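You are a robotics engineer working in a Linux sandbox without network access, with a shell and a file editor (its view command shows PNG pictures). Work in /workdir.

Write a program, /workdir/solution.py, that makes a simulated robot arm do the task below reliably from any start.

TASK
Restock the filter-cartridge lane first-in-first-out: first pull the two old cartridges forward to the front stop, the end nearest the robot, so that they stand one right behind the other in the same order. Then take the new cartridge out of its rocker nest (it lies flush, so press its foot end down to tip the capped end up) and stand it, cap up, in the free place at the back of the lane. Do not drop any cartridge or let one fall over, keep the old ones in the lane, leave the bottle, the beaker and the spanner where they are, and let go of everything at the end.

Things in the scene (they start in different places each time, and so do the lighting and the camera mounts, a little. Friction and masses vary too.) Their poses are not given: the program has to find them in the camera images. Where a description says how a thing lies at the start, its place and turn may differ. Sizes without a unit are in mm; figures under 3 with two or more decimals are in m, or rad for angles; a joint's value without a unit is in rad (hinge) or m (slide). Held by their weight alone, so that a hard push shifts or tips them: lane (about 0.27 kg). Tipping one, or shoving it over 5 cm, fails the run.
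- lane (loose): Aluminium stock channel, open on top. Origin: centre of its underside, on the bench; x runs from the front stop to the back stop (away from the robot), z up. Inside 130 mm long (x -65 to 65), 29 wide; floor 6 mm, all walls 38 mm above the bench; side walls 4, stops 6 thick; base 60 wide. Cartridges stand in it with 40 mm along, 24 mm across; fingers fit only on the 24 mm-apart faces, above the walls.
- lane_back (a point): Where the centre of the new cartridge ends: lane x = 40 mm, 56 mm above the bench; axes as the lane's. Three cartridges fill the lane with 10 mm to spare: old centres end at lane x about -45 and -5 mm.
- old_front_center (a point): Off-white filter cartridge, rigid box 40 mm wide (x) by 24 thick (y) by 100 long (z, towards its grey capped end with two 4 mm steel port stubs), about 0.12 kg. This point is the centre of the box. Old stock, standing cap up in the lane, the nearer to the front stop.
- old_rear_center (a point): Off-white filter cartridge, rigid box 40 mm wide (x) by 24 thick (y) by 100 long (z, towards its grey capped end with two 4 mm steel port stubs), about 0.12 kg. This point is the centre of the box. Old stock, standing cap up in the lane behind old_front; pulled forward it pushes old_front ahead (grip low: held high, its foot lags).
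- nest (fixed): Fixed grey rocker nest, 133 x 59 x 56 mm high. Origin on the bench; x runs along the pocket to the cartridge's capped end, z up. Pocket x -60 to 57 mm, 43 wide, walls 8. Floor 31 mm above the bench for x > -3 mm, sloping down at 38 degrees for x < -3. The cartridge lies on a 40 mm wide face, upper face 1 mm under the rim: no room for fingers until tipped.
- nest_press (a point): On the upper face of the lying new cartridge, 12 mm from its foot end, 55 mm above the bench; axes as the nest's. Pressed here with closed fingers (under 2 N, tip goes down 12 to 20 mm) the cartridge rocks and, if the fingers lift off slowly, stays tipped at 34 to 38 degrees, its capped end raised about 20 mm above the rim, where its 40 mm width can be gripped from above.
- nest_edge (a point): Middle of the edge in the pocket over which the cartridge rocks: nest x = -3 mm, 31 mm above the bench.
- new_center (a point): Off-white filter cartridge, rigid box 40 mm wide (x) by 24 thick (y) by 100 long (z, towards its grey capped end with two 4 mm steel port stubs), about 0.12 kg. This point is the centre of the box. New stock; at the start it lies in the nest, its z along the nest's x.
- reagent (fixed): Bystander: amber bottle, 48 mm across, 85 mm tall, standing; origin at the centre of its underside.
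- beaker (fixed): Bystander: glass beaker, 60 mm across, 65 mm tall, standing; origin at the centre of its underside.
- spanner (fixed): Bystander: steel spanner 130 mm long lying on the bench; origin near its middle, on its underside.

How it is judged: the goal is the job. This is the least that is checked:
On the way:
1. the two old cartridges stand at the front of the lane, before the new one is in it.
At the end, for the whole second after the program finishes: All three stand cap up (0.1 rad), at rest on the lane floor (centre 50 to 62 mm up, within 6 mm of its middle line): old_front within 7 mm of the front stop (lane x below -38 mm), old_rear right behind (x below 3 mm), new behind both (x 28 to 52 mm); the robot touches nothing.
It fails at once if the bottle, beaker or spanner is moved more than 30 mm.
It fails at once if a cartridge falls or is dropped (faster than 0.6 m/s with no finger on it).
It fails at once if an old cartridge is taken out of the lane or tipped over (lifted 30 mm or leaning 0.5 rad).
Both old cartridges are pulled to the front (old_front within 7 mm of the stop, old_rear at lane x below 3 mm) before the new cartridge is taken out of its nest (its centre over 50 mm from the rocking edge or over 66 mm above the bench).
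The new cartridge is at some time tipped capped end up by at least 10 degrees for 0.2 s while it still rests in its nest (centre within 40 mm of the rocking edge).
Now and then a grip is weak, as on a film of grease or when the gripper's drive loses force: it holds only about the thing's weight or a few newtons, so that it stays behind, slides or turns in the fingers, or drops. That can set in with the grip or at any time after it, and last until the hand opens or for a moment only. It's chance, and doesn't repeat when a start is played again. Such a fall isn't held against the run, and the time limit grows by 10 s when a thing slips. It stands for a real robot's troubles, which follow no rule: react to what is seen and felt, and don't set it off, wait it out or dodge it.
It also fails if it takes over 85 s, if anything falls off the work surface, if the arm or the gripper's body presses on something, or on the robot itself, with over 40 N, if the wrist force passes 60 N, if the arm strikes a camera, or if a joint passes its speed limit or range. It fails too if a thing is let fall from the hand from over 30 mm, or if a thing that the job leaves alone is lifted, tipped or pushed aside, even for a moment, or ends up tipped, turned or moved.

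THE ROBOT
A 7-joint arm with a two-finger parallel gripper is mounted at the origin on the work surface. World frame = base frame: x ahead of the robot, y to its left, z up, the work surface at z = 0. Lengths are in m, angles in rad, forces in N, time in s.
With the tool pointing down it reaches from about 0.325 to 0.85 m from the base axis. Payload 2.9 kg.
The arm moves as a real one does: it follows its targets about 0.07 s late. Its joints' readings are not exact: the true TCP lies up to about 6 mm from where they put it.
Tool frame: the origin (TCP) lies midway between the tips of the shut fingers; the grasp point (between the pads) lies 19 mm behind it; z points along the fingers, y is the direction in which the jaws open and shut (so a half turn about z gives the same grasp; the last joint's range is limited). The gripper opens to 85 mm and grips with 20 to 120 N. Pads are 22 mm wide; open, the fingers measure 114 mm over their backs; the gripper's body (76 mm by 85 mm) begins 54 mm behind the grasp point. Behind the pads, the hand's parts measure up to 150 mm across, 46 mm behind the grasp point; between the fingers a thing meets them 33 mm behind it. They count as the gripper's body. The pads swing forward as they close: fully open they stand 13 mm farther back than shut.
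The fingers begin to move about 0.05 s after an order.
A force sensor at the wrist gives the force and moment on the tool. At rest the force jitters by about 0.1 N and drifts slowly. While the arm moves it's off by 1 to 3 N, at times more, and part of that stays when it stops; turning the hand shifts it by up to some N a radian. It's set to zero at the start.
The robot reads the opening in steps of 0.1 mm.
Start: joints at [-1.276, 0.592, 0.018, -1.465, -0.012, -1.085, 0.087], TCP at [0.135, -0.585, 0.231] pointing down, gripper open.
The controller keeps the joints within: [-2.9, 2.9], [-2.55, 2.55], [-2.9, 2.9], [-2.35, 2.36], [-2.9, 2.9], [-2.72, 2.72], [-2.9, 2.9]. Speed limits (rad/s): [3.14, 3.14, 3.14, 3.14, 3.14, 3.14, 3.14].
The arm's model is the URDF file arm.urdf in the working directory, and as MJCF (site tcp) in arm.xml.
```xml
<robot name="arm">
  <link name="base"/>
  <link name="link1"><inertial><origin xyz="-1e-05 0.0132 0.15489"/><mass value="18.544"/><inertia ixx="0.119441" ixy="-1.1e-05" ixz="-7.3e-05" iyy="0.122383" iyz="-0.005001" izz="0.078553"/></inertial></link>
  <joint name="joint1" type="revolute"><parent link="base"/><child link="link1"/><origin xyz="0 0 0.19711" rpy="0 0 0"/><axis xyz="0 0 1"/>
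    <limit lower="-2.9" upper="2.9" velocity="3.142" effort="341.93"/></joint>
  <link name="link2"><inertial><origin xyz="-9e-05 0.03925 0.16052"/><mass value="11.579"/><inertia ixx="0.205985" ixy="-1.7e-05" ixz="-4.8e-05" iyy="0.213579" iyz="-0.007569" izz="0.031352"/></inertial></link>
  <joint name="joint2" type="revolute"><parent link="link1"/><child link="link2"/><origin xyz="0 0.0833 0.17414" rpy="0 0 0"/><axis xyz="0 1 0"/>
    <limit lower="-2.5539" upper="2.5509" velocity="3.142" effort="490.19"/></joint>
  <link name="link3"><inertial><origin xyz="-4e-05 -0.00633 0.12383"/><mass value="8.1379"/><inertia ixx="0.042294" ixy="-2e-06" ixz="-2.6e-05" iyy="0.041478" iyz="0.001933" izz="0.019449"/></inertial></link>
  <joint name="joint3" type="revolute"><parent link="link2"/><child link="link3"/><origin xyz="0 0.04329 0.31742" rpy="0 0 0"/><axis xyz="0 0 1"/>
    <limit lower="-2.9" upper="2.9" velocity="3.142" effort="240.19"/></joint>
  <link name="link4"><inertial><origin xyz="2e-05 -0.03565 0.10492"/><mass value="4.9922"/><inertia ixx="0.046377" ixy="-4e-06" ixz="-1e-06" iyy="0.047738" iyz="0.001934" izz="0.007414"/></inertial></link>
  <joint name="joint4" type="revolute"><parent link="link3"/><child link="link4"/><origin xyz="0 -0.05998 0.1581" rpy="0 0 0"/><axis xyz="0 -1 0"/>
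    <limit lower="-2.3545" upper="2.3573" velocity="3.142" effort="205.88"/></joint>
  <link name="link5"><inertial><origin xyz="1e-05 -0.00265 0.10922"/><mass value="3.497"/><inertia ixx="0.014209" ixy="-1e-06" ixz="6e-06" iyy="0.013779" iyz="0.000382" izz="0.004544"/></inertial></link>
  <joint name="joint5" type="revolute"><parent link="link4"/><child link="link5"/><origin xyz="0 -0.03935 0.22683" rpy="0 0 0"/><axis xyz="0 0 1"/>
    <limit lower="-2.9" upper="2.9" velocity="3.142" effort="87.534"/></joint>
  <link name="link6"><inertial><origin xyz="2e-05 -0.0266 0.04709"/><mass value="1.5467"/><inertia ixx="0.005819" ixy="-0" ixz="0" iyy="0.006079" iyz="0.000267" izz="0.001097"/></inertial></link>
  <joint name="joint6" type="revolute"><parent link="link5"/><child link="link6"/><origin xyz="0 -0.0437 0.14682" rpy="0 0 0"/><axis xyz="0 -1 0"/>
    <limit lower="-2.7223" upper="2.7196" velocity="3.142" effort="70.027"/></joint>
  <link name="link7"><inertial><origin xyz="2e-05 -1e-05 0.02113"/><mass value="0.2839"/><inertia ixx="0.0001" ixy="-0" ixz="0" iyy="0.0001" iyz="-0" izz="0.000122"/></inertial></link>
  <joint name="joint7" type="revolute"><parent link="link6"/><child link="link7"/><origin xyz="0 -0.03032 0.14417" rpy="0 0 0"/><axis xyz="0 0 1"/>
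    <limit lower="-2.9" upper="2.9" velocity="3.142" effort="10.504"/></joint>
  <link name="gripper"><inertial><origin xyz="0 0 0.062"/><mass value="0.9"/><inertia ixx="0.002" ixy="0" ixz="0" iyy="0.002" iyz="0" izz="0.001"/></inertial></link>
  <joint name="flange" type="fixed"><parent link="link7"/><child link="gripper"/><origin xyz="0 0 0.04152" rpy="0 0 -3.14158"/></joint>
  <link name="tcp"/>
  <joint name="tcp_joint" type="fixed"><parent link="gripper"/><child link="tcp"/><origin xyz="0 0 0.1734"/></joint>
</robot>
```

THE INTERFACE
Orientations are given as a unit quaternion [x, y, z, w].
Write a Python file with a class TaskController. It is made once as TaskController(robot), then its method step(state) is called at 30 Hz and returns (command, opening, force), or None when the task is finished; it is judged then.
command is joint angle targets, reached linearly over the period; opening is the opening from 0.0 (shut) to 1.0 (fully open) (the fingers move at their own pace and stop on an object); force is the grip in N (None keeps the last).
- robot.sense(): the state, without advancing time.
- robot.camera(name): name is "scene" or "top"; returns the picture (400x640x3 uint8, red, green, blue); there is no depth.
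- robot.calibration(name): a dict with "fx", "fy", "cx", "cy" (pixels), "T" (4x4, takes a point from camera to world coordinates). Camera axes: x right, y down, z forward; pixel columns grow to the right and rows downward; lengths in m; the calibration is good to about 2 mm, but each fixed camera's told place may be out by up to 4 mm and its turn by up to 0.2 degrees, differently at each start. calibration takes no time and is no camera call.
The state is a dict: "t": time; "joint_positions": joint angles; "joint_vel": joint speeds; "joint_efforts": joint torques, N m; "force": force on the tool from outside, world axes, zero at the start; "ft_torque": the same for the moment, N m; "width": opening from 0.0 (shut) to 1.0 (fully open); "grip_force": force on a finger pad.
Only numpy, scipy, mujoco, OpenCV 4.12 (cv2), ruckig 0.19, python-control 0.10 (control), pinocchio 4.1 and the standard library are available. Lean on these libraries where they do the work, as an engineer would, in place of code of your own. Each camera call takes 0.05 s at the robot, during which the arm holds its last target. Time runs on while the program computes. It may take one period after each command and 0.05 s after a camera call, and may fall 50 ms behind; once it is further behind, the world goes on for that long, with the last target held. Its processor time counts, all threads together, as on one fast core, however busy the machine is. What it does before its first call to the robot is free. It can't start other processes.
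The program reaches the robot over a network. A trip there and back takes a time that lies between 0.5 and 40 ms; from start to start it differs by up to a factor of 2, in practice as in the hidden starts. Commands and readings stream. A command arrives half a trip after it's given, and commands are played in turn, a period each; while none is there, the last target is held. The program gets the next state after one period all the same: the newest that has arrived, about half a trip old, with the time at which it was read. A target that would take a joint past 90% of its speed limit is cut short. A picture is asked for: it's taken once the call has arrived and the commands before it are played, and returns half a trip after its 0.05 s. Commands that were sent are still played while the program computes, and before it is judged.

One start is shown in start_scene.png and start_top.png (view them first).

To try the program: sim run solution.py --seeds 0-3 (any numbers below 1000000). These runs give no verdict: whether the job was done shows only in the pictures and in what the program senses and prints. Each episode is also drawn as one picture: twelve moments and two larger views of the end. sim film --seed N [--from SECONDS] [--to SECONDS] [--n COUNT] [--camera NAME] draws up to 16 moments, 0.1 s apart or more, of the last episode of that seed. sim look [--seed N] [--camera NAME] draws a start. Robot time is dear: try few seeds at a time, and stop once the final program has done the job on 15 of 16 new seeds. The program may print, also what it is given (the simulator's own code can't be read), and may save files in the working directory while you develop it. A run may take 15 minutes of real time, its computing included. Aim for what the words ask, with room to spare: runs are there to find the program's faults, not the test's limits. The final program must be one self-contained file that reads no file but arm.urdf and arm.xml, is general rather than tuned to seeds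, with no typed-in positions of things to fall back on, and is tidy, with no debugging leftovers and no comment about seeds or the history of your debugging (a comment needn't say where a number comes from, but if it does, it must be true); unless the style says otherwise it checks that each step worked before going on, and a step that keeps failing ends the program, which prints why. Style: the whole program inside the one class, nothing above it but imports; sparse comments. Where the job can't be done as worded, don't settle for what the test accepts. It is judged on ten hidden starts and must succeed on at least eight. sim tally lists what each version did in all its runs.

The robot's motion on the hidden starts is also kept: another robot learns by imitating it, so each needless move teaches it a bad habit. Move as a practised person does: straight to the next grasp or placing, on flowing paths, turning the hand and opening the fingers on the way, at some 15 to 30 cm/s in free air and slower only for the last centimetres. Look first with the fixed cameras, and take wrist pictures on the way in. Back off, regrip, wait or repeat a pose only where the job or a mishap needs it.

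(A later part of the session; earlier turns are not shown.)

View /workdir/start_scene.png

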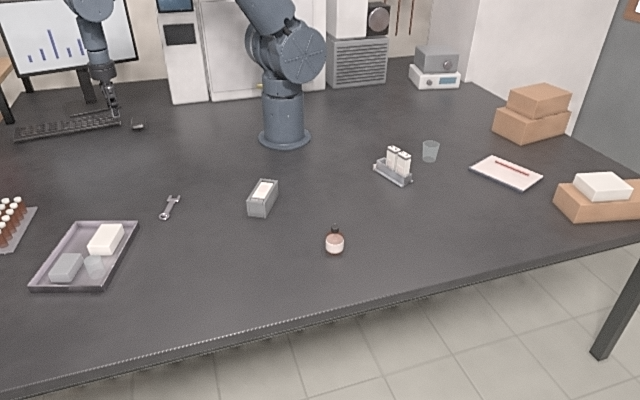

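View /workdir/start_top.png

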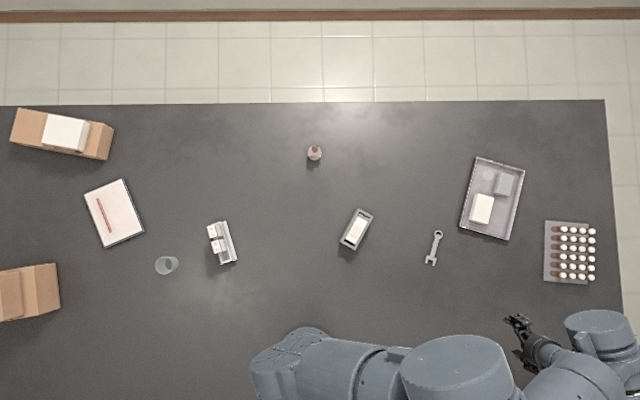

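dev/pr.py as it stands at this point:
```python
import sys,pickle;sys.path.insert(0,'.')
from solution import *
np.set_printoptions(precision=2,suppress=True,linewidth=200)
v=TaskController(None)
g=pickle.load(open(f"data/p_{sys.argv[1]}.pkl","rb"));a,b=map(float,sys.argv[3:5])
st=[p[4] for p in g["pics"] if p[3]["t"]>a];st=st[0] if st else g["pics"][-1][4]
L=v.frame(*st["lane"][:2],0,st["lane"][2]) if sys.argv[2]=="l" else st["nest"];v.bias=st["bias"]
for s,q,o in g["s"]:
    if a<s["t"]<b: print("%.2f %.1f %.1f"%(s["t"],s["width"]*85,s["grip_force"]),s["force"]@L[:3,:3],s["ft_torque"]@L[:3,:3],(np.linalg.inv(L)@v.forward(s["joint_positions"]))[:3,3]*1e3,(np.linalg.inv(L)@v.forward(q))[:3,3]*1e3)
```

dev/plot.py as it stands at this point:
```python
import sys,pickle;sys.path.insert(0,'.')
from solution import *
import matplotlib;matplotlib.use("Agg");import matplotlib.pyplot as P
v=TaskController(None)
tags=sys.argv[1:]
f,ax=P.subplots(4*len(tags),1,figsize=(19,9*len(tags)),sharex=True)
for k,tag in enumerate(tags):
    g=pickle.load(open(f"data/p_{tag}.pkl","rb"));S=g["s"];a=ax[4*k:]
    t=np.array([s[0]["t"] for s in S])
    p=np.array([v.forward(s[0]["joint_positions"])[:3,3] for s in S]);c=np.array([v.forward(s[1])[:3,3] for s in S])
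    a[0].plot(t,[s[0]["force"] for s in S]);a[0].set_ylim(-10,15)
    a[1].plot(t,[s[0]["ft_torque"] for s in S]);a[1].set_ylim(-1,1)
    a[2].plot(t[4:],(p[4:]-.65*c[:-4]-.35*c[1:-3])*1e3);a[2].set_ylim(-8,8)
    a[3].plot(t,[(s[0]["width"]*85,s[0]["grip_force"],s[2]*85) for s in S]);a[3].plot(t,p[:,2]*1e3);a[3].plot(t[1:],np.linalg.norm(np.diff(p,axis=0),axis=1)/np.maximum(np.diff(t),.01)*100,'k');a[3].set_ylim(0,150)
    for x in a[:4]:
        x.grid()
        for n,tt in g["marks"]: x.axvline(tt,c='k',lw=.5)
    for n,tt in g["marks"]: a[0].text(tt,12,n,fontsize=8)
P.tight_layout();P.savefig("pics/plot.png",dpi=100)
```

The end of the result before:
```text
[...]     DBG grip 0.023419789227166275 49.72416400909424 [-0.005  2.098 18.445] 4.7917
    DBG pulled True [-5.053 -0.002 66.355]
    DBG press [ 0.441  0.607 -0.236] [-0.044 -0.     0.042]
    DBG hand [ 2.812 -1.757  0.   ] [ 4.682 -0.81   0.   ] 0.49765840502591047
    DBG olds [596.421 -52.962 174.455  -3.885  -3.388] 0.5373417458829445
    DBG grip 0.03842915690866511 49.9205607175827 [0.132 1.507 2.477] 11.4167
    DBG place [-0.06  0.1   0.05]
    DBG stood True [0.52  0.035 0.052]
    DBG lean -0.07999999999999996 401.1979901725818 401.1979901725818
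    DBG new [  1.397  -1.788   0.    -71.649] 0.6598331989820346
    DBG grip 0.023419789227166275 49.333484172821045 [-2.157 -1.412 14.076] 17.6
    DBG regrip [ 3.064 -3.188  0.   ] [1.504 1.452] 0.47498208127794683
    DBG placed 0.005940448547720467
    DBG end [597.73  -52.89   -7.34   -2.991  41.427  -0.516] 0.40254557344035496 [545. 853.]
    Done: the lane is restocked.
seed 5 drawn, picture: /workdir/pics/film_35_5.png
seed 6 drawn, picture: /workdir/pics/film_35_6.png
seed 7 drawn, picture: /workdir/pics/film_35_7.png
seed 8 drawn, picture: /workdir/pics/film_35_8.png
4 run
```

```bash
cd /workdir; python dev/pr.py 43596 l 17.8 21.2 | cut -c1-150; python dev/plot.py 42434 45800
```

View /workdir/pics/plot.png

```text
17.81 34.2 0.0 [-0.12 -0.6  -0.27] [-0.04 -0.01  0.01] [-15.23 -96.71  64.85] [-14.89 -97.49  64.  ]
17.84 29.6 0.0 [ 0.03 -0.45 -0.37] [-0.03 -0.01  0.  ] [-14.99 -96.71  64.9 ] [-14.89 -97.49  64.  ]
17.88 27.0 0.0 [-0.09 -0.83 -0.23] [-0.06  0.    0.02] [-14.8  -96.72  64.94] [-14.89 -97.49  64.  ]
17.91 24.7 3.1 [-0.31 -2.15 -0.13] [-0.32  0.02  0.01] [-14.71 -96.84  64.93] [-14.89 -97.49  64.  ]
17.94 23.3 48.7 [-2.71  0.14  3.56] [0.21 0.59 0.03] [-14.52 -96.92  65.02] [-14.89 -97.49  64.27]
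18.05 23.3 51.2 [-0.63  1.09 16.04] [0.31 0.25 0.01] [-13.93 -96.85  64.97] [-14.89 -97.49  64.79]
18.08 23.3 51.5 [-0.99  0.76 17.32] [0.23 0.34 0.01] [-13.92 -96.84  64.97] [-14.89 -97.49  65.64]
18.12 23.3 51.5 [-0.84  1.11 15.81] [0.4  0.25 0.02] [-13.95 -96.87  64.96] [-14.89 -97.49  66.76]
18.15 23.3 50.1 [ 0.83 -0.77  4.24] [-0.11 -0.21 -0.  ] [-14.01 -96.82  64.86] [-14.88 -97.49  68.13]
18.18 23.3 49.5 [ 0.48 -0.08 -1.46] [-0.01 -0.04  0.01] [-14.42 -96.81  64.99] [-14.88 -97.49  69.93]
18.22 23.5 27.0 [-0.45 -1.11 -1.2 ] [-0.06  0.02  0.02] [-15.25 -96.99  65.51] [-14.88 -97.49  72.41]
18.25 23.7 20.2 [ 0.04 -0.42 -1.5 ] [-0.03 -0.02  0.  ] [-16.05 -97.07  66.2 ] [-14.88 -97.49  67.2 ]
18.28 23.7 18.8 [ 0.12 -0.24 -1.83] [-0.   -0.05  0.01] [-16.89 -97.15  66.97] [-14.88 -97.49  67.2 ]
18.32 23.7 18.4 [-2.32 -0.31 -0.63] [-0.02  0.19  0.01] [-17.48 -97.33  68.11] [-14.88 -97.65  67.02]
18.35 23.7 18.3 [ 0.16 -0.8   1.35] [-0.08 -0.03  0.  ] [-16.71 -97.41  68.81] [-14.88 -97.97  66.67]
18.38 23.7 18.2 [1.13 0.06 0.3 ] [ 0.03 -0.12  0.01] [-16.41 -97.07  67.81] [-14.88 -98.48  66.1 ]
18.42 23.7 18.2 [ 0.02  0.15 -2.12] [0.03 0.02 0.  ] [-16.92 -97.06  66.01] [-14.88 -99.09  65.43]
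18.45 23.7 18.2 [-1.36  0.3  -2.65] [ 0.07  0.15 -0.  ] [-16.85 -97.51  65.22] [-14.88 -99.66  64.8 ]
18.48 23.7 18.0 [ 1.19 -1.26 -0.87] [-0.02 -0.02  0.  ] [-15.32 -98.59  65.59] [ -14.88 -100.08   64.35]
18.52 23.7 18.0 [ 1.79 -1.62 -0.24] [-0.08 -0.16  0.01] [-14.13 -99.63  65.78] [ -14.88 -100.3    64.1 ]
18.55 23.7 18.3 [ 0.25 -0.56  0.67] [0.   0.04 0.02] [ -14.26 -100.12   65.32] [ -14.88 -100.38   64.01]
18.58 23.7 18.5 [-0.76  0.48  1.42] [0.22 0.16 0.02] [ -14.4  -100.2    64.87] [ -14.88 -100.39   64.  ]
18.62 23.7 18.3 [-0.15  1.19  2.25] [0.37 0.08 0.03] [ -14.11 -100.35   64.73] [ -14.88 -100.39   64.  ]
18.65 23.7 18.3 [-0.29  0.5   1.77] [0.3  0.06 0.04] [ -14.3  -100.61   64.54] [ -14.88 -100.39   64.  ]
18.68 23.7 18.2 [-0.87  0.71  1.74] [0.33 0.09 0.03] [ -14.7  -100.72   64.22] [ -14.88 -100.39   64.  ]
18.72 26.1 0.0 [-0.09 -0.32  0.21] [-0.01 -0.01  0.01] [ -14.84 -100.7    64.03] [ -14.88 -100.39   64.  ]
18.75 30.8 0.0 [-0.07 -0.39  0.04] [-0.02  0.01  0.02] [ -14.98 -100.79   63.97] [ -14.88 -100.39   64.  ]
18.78 35.7 0.0 [ 0.01 -0.64  0.33] [-0.05 -0.    0.01] [ -14.99 -100.88   63.99] [ -14.88 -100.39   64.  ]
18.82 40.6 0.0 [ 0.13 -0.46  0.23] [-0.04 -0.01  0.02] [ -14.93 -100.83   63.98] [ -14.88 -100.39   64.  ]
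18.85 45.5 0.0 [ 0.06 -0.31  0.33] [-0.02  0.   -0.01] [ -14.96 -100.76   63.94] [ -14.88 -100.39   64.  ]
18.88 47.7 0.0 [-0.04 -0.52  0.18] [-0.01 -0.    0.  ] [ -15.02 -100.78   63.92] [ -14.88 -100.39   64.  ]
18.92 48.0 0.0 [ 0.06 -0.54  0.2 ] [-0.02 -0.    0.  ] [ -14.99 -100.82   63.94] [ -14.88 -100.39   64.  ]
18.95 48.0 0.0 [ 0.05 -0.47  0.24] [-0.03 -0.01  0.  ] [ -14.99 -100.85   63.93] [ -14.88 -100.39   64.  ]
18.98 48.0 0.0 [ 0.11 -0.43  0.3 ] [-0.01 -0.01  0.01] [ -15.02 -100.82   63.9 ] [ -14.88 -100.39   64.  ]
19.02 48.0 0.0 [ 0.04 -0.3   0.26] [-0.01 -0.    0.  ] [ -15.04 -100.78   63.88] [ -14.88 -100.39   64.  ]
19.05 45.5 0.0 [ 0.01 -0.49  0.03] [-0.01 -0.    0.01] [ -15.01 -100.82   63.88] [ -14.88 -100.39   64.  ]
19.08 40.9 0.0 [ 0.05 -0.67  0.11] [-0.03 -0.01  0.01] [ -15.03 -100.86   63.88] [ -14.88 -100.39   64.  ]
19.12 36.4 0.0 [-0.01 -0.58  0.06] [-0.01  0.    0.  ] [ -15.06 -100.83   63.86] [ -14.88 -100.39   64.  ]
19.15 33.6 0.0 [-0.08 -0.39  0.24] [-0.01  0.    0.  ] [ -15.04 -100.8    63.86] [ -14.88 -100.39   64.  ]
19.18 31.3 0.0 [-0.07 -0.3   0.25] [-0.01 -0.01  0.02] [ -15.03 -100.81   63.85] [ -14.88 -100.39   64.  ]
19.22 29.0 0.0 [ 0.1  -0.43  0.25] [-0.02  0.    0.  ] [ -15.04 -100.83   63.86] [ -14.88 -100.39   64.  ]
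19.25 26.7 0.0 [-0.07 -0.48  0.22] [-0.01 -0.    0.  ] [ -15.05 -100.86   63.86] [ -14.88 -100.39   64.  ]
19.28 24.3 0.0 [ 0.01 -0.31  0.23] [-0.01 -0.01 -0.  ] [ -15.07 -100.84   63.85] [ -14.88 -100.39   64.  ]
19.32 23.3 49.1 [-0.39 -0.59 -0.24] [-0.02  0.05  0.01] [ -14.8  -100.77   64.02] [ -14.88 -100.39   64.27]
19.43 23.3 49.6 [0.93 0.19 1.69] [ 0.17 -0.13 -0.01] [ -14.72 -100.74   63.97] [ -14.88 -100.39   64.79]
19.46 23.3 49.6 [1.1  0.06 2.53] [ 0.12 -0.19  0.  ] [ -14.72 -100.75   63.96] [ -14.88 -100.39   65.64]
19.49 23.3 49.6 [0.83 0.16 2.68] [ 0.13 -0.18 -0.  ] [ -14.74 -100.74   63.96] [ -14.88 -100.39   66.76]
19.52 23.3 49.1 [ 0.71 -0.52 -1.55] [-0.02 -0.06  0.  ] [ -14.81 -100.72   64.01] [ -14.88 -100.39   68.13]
19.56 23.5 26.6 [ 0.29 -0.46 -1.68] [-0.03 -0.02 -0.  ] [ -15.06 -100.78   64.37] [ -14.88 -100.39   69.93]
19.59 23.8 11.5 [ 0.49 -0.31 -0.95] [-0.02 -0.03 -0.01] [ -15.3  -100.85   65.27] [ -14.88 -100.39   66.27]
19.62 23.8 9.2 [ 0.9   0.24 -0.93] [-0.02 -0.09 -0.01] [ -15.84 -100.87   66.31] [ -14.88 -100.39   66.27]
19.66 23.8 8.3 [-1.78  0.19  0.15] [ 0.04  0.17 -0.01] [ -16.57 -100.93   67.23] [ -14.88 -100.37   66.02]
19.69 23.8 8.4 [-0.18 -0.46  2.16] [0.   0.04 0.  ] [ -16.2  -100.99   67.51] [ -14.88 -100.35   65.57]
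19.73 23.8 8.4 [ 1.2  -0.14  1.61] [-0.05 -0.12 -0.  ] [ -16.34 -100.93   66.68] [ -14.88 -100.32   64.96]
19.76 23.8 8.3 [-0.15  0.8  -0.07] [ 0.24 -0.02 -0.02] [ -17.19 -101.03   65.51] [ -14.88 -100.29   64.42]
19.79 23.8 8.3 [-1.17  0.2   0.09] [0.14 0.16 0.01] [ -17.11 -101.1    65.07] [ -14.88 -100.28   64.12]
19.82 23.8 8.2 [ 0.09 -0.93  0.41] [-0.19  0.06  0.  ] [ -15.9  -100.96   65.23] [ -14.88 -100.27   64.01]
19.86 23.8 8.3 [ 0.37 -1.    1.4 ] [-0.24 -0.   -0.01] [ -14.9  -100.82   65.22] [ -14.88 -100.27   64.  ]
19.89 23.8 8.4 [-0.33 -0.99  0.58] [-0.18  0.06  0.01] [ -14.9  -100.87   64.85] [ -14.88 -100.27   64.  ]
19.93 23.8 8.3 [-0.71 -0.93  0.49] [-0.11  0.11  0.01] [ -15.09 -100.89   64.52] [ -14.88 -100.27   64.  ]
19.96 23.8 8.2 [-0.48 -1.37  0.26] [-0.21  0.07 -0.  ] [ -14.92 -100.85   64.47] [ -14.88 -100.27   64.  ]
19.99 26.1 0.0 [ 0.27 -0.69  0.34] [-0.03 -0.02  0.01] [ -14.74 -100.76   64.47] [ -14.88 -100.27   64.  ]
20.02 30.9 0.0 [ 0.2  -0.53  0.49] [-0.03 -0.01  0.02] [ -14.73 -100.72   64.39] [ -14.88 -100.27   64.  ]
20.06 35.8 0.0 [-0.15 -0.54 -0.06] [-0.03  0.    0.01] [ -14.8  -100.73   64.31] [ -14.88 -100.27   64.  ]
20.09 40.8 0.0 [-0.07 -0.73  0.2 ] [-0.03 -0.    0.01] [ -14.81 -100.79   64.28] [ -14.88 -100.27   64.  ]
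20.12 45.7 0.0 [-0.02 -0.6   0.23] [-0.04 -0.01  0.02] [ -14.77 -100.78   64.27] [ -14.88 -100.27   64.  ]
20.16 47.7 0.0 [-0.03 -0.6   0.21] [-0.01 -0.    0.02] [ -14.8  -100.77   64.22] [ -14.88 -100.27   64.  ]
20.19 48.0 0.0 [ 0.   -0.48  0.18] [-0.03  0.    0.01] [ -14.89 -100.77   64.15] [ -14.88 -100.27   64.  ]
20.23 48.0 0.0 [ 0.06 -0.52  0.15] [-0.03  0.    0.01] [ -14.92 -100.79   64.1 ] [ -14.88 -100.27   64.  ]
20.26 48.0 0.0 [-0.1  -0.66  0.17] [-0.02  0.01  0.  ] [ -14.94 -100.81   64.05] [ -14.88 -100.27   64.  ]
20.29 48.0 0.0 [-0.12 -0.54 -0.03] [-0.03 -0.    0.02] [ -14.97 -100.81   64.02] [ -14.88 -100.27   64.  ]
20.32 45.5 0.0 [ 0.14 -0.48 -0.04] [-0.01 -0.    0.  ] [ -14.99 -100.78   63.98] [ -14.88 -100.27   64.  ]
20.36 40.9 0.0 [ 0.02 -0.63  0.08] [-0.03 -0.01  0.02] [ -14.99 -100.79   63.95] [ -14.88 -100.27   64.  ]
20.39 36.4 0.0 [ 0.01 -0.6   0.12] [-0.03 -0.    0.01] [ -15.03 -100.83   63.93] [ -14.88 -100.27   64.  ]
20.43 33.6 0.0 [-0.09 -0.63  0.17] [-0.03 -0.    0.02] [ -15.03 -100.83   63.92] [ -14.88 -100.27   64.  ]
20.46 31.3 0.0 [-0.03 -0.52  0.  ] [-0.03 -0.    0.02] [ -15.02 -100.8    63.91] [ -14.88 -100.27   64.  ]
20.49 29.0 0.0 [ 0.03 -0.57  0.11] [-0.01 -0.01  0.02] [ -15.04 -100.8    63.9 ] [ -14.88 -100.27   64.  ]
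20.52 26.7 0.0 [ 0.05 -0.53  0.13] [-0.02 -0.01  0.03] [ -15.03 -100.82   63.92] [ -14.88 -100.27   64.  ]
20.56 24.3 0.0 [ 0.03 -0.7   0.3 ] [-0.03 -0.01  0.01] [ -15.04 -100.83   63.91] [ -14.88 -100.27   64.  ]
20.59 23.3 49.1 [-0.23 -0.69 -0.31] [-0.04  0.02 -0.01] [ -14.81 -100.87   64.09] [ -14.88 -100.27   64.27]
20.71 23.3 49.6 [ 0.2  -0.47  3.04] [ 0.05 -0.08  0.01] [ -14.81 -100.79   64.02] [ -14.88 -100.27   64.79]
20.74 23.3 49.7 [ 0.44 -0.66  3.61] [ 0.04 -0.07  0.02] [ -14.79 -100.79   64.02] [ -14.88 -100.27   65.64]
20.77 23.3 49.7 [ 0.46 -0.36  3.23] [ 0.1  -0.09  0.01] [ -14.79 -100.79   64.03] [ -14.88 -100.27   66.76]
20.81 23.3 49.1 [ 0.32 -0.93 -1.31] [-0.06 -0.06  0.03] [ -14.87 -100.76   64.07] [ -14.88 -100.27   68.13]
20.84 23.3 49.1 [-0.4  -0.88 -1.75] [-0.06  0.06  0.01] [ -14.99 -100.55   64.4 ] [ -14.88 -100.27   69.93]
20.88 23.3 49.1 [ 0.45 -0.94 -1.18] [-0.04 -0.02  0.01] [ -14.82 -100.21   65.29] [ -14.87 -100.27   72.41]
20.91 23.3 49.1 [ 0.38 -0.79 -0.71] [-0.02 -0.04  0.01] [-15.12 -99.87  66.37] [ -14.86 -100.26   75.72]
20.94 23.3 49.1 [-0.31 -0.74 -1.22] [-0.05  0.05  0.01] [-15.66 -99.64  67.53] [ -14.85 -100.26   79.92]
20.98 23.3 49.1 [ 0.09 -0.72 -1.82] [-0.03  0.    0.01] [-15.62 -99.3   69.23] [ -14.84 -100.26   84.99]
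21.01 23.3 49.1 [ 0.76 -0.43 -1.84] [-0.   -0.04  0.01] [-15.48 -99.01  71.72] [ -14.83 -100.25   90.81]
21.04 23.3 49.1 [ 0.23 -0.61 -1.61] [-0.01 -0.05 -0.  ] [-15.6  -98.97  75.11] [ -14.77 -100.21   97.1 ]
21.07 23.3 49.1 [ 0.1  -1.12 -2.1 ] [-0.05 -0.02 -0.01] [-15.86 -99.    79.5 ] [ -14.54 -100.05  103.46]
21.11 23.3 49.1 [ 0.2  -0.43 -1.1 ] [-0.06 -0.   -0.  ] [-15.95 -98.83  84.9 ] [-13.97 -99.65 109.45]
21.14 23.3 49.1 [ 0.35 -0.81 -1.15] [-0.02  0.   -0.01] [-15.83 -98.33  91.15] [-12.92 -98.91 114.74]
21.18 23.3 49.1 [ 0.53 -0.4   0.13] [-0.    0.02  0.01] [-15.39 -97.78  97.97] [-11.35 -97.81 119.22]
```

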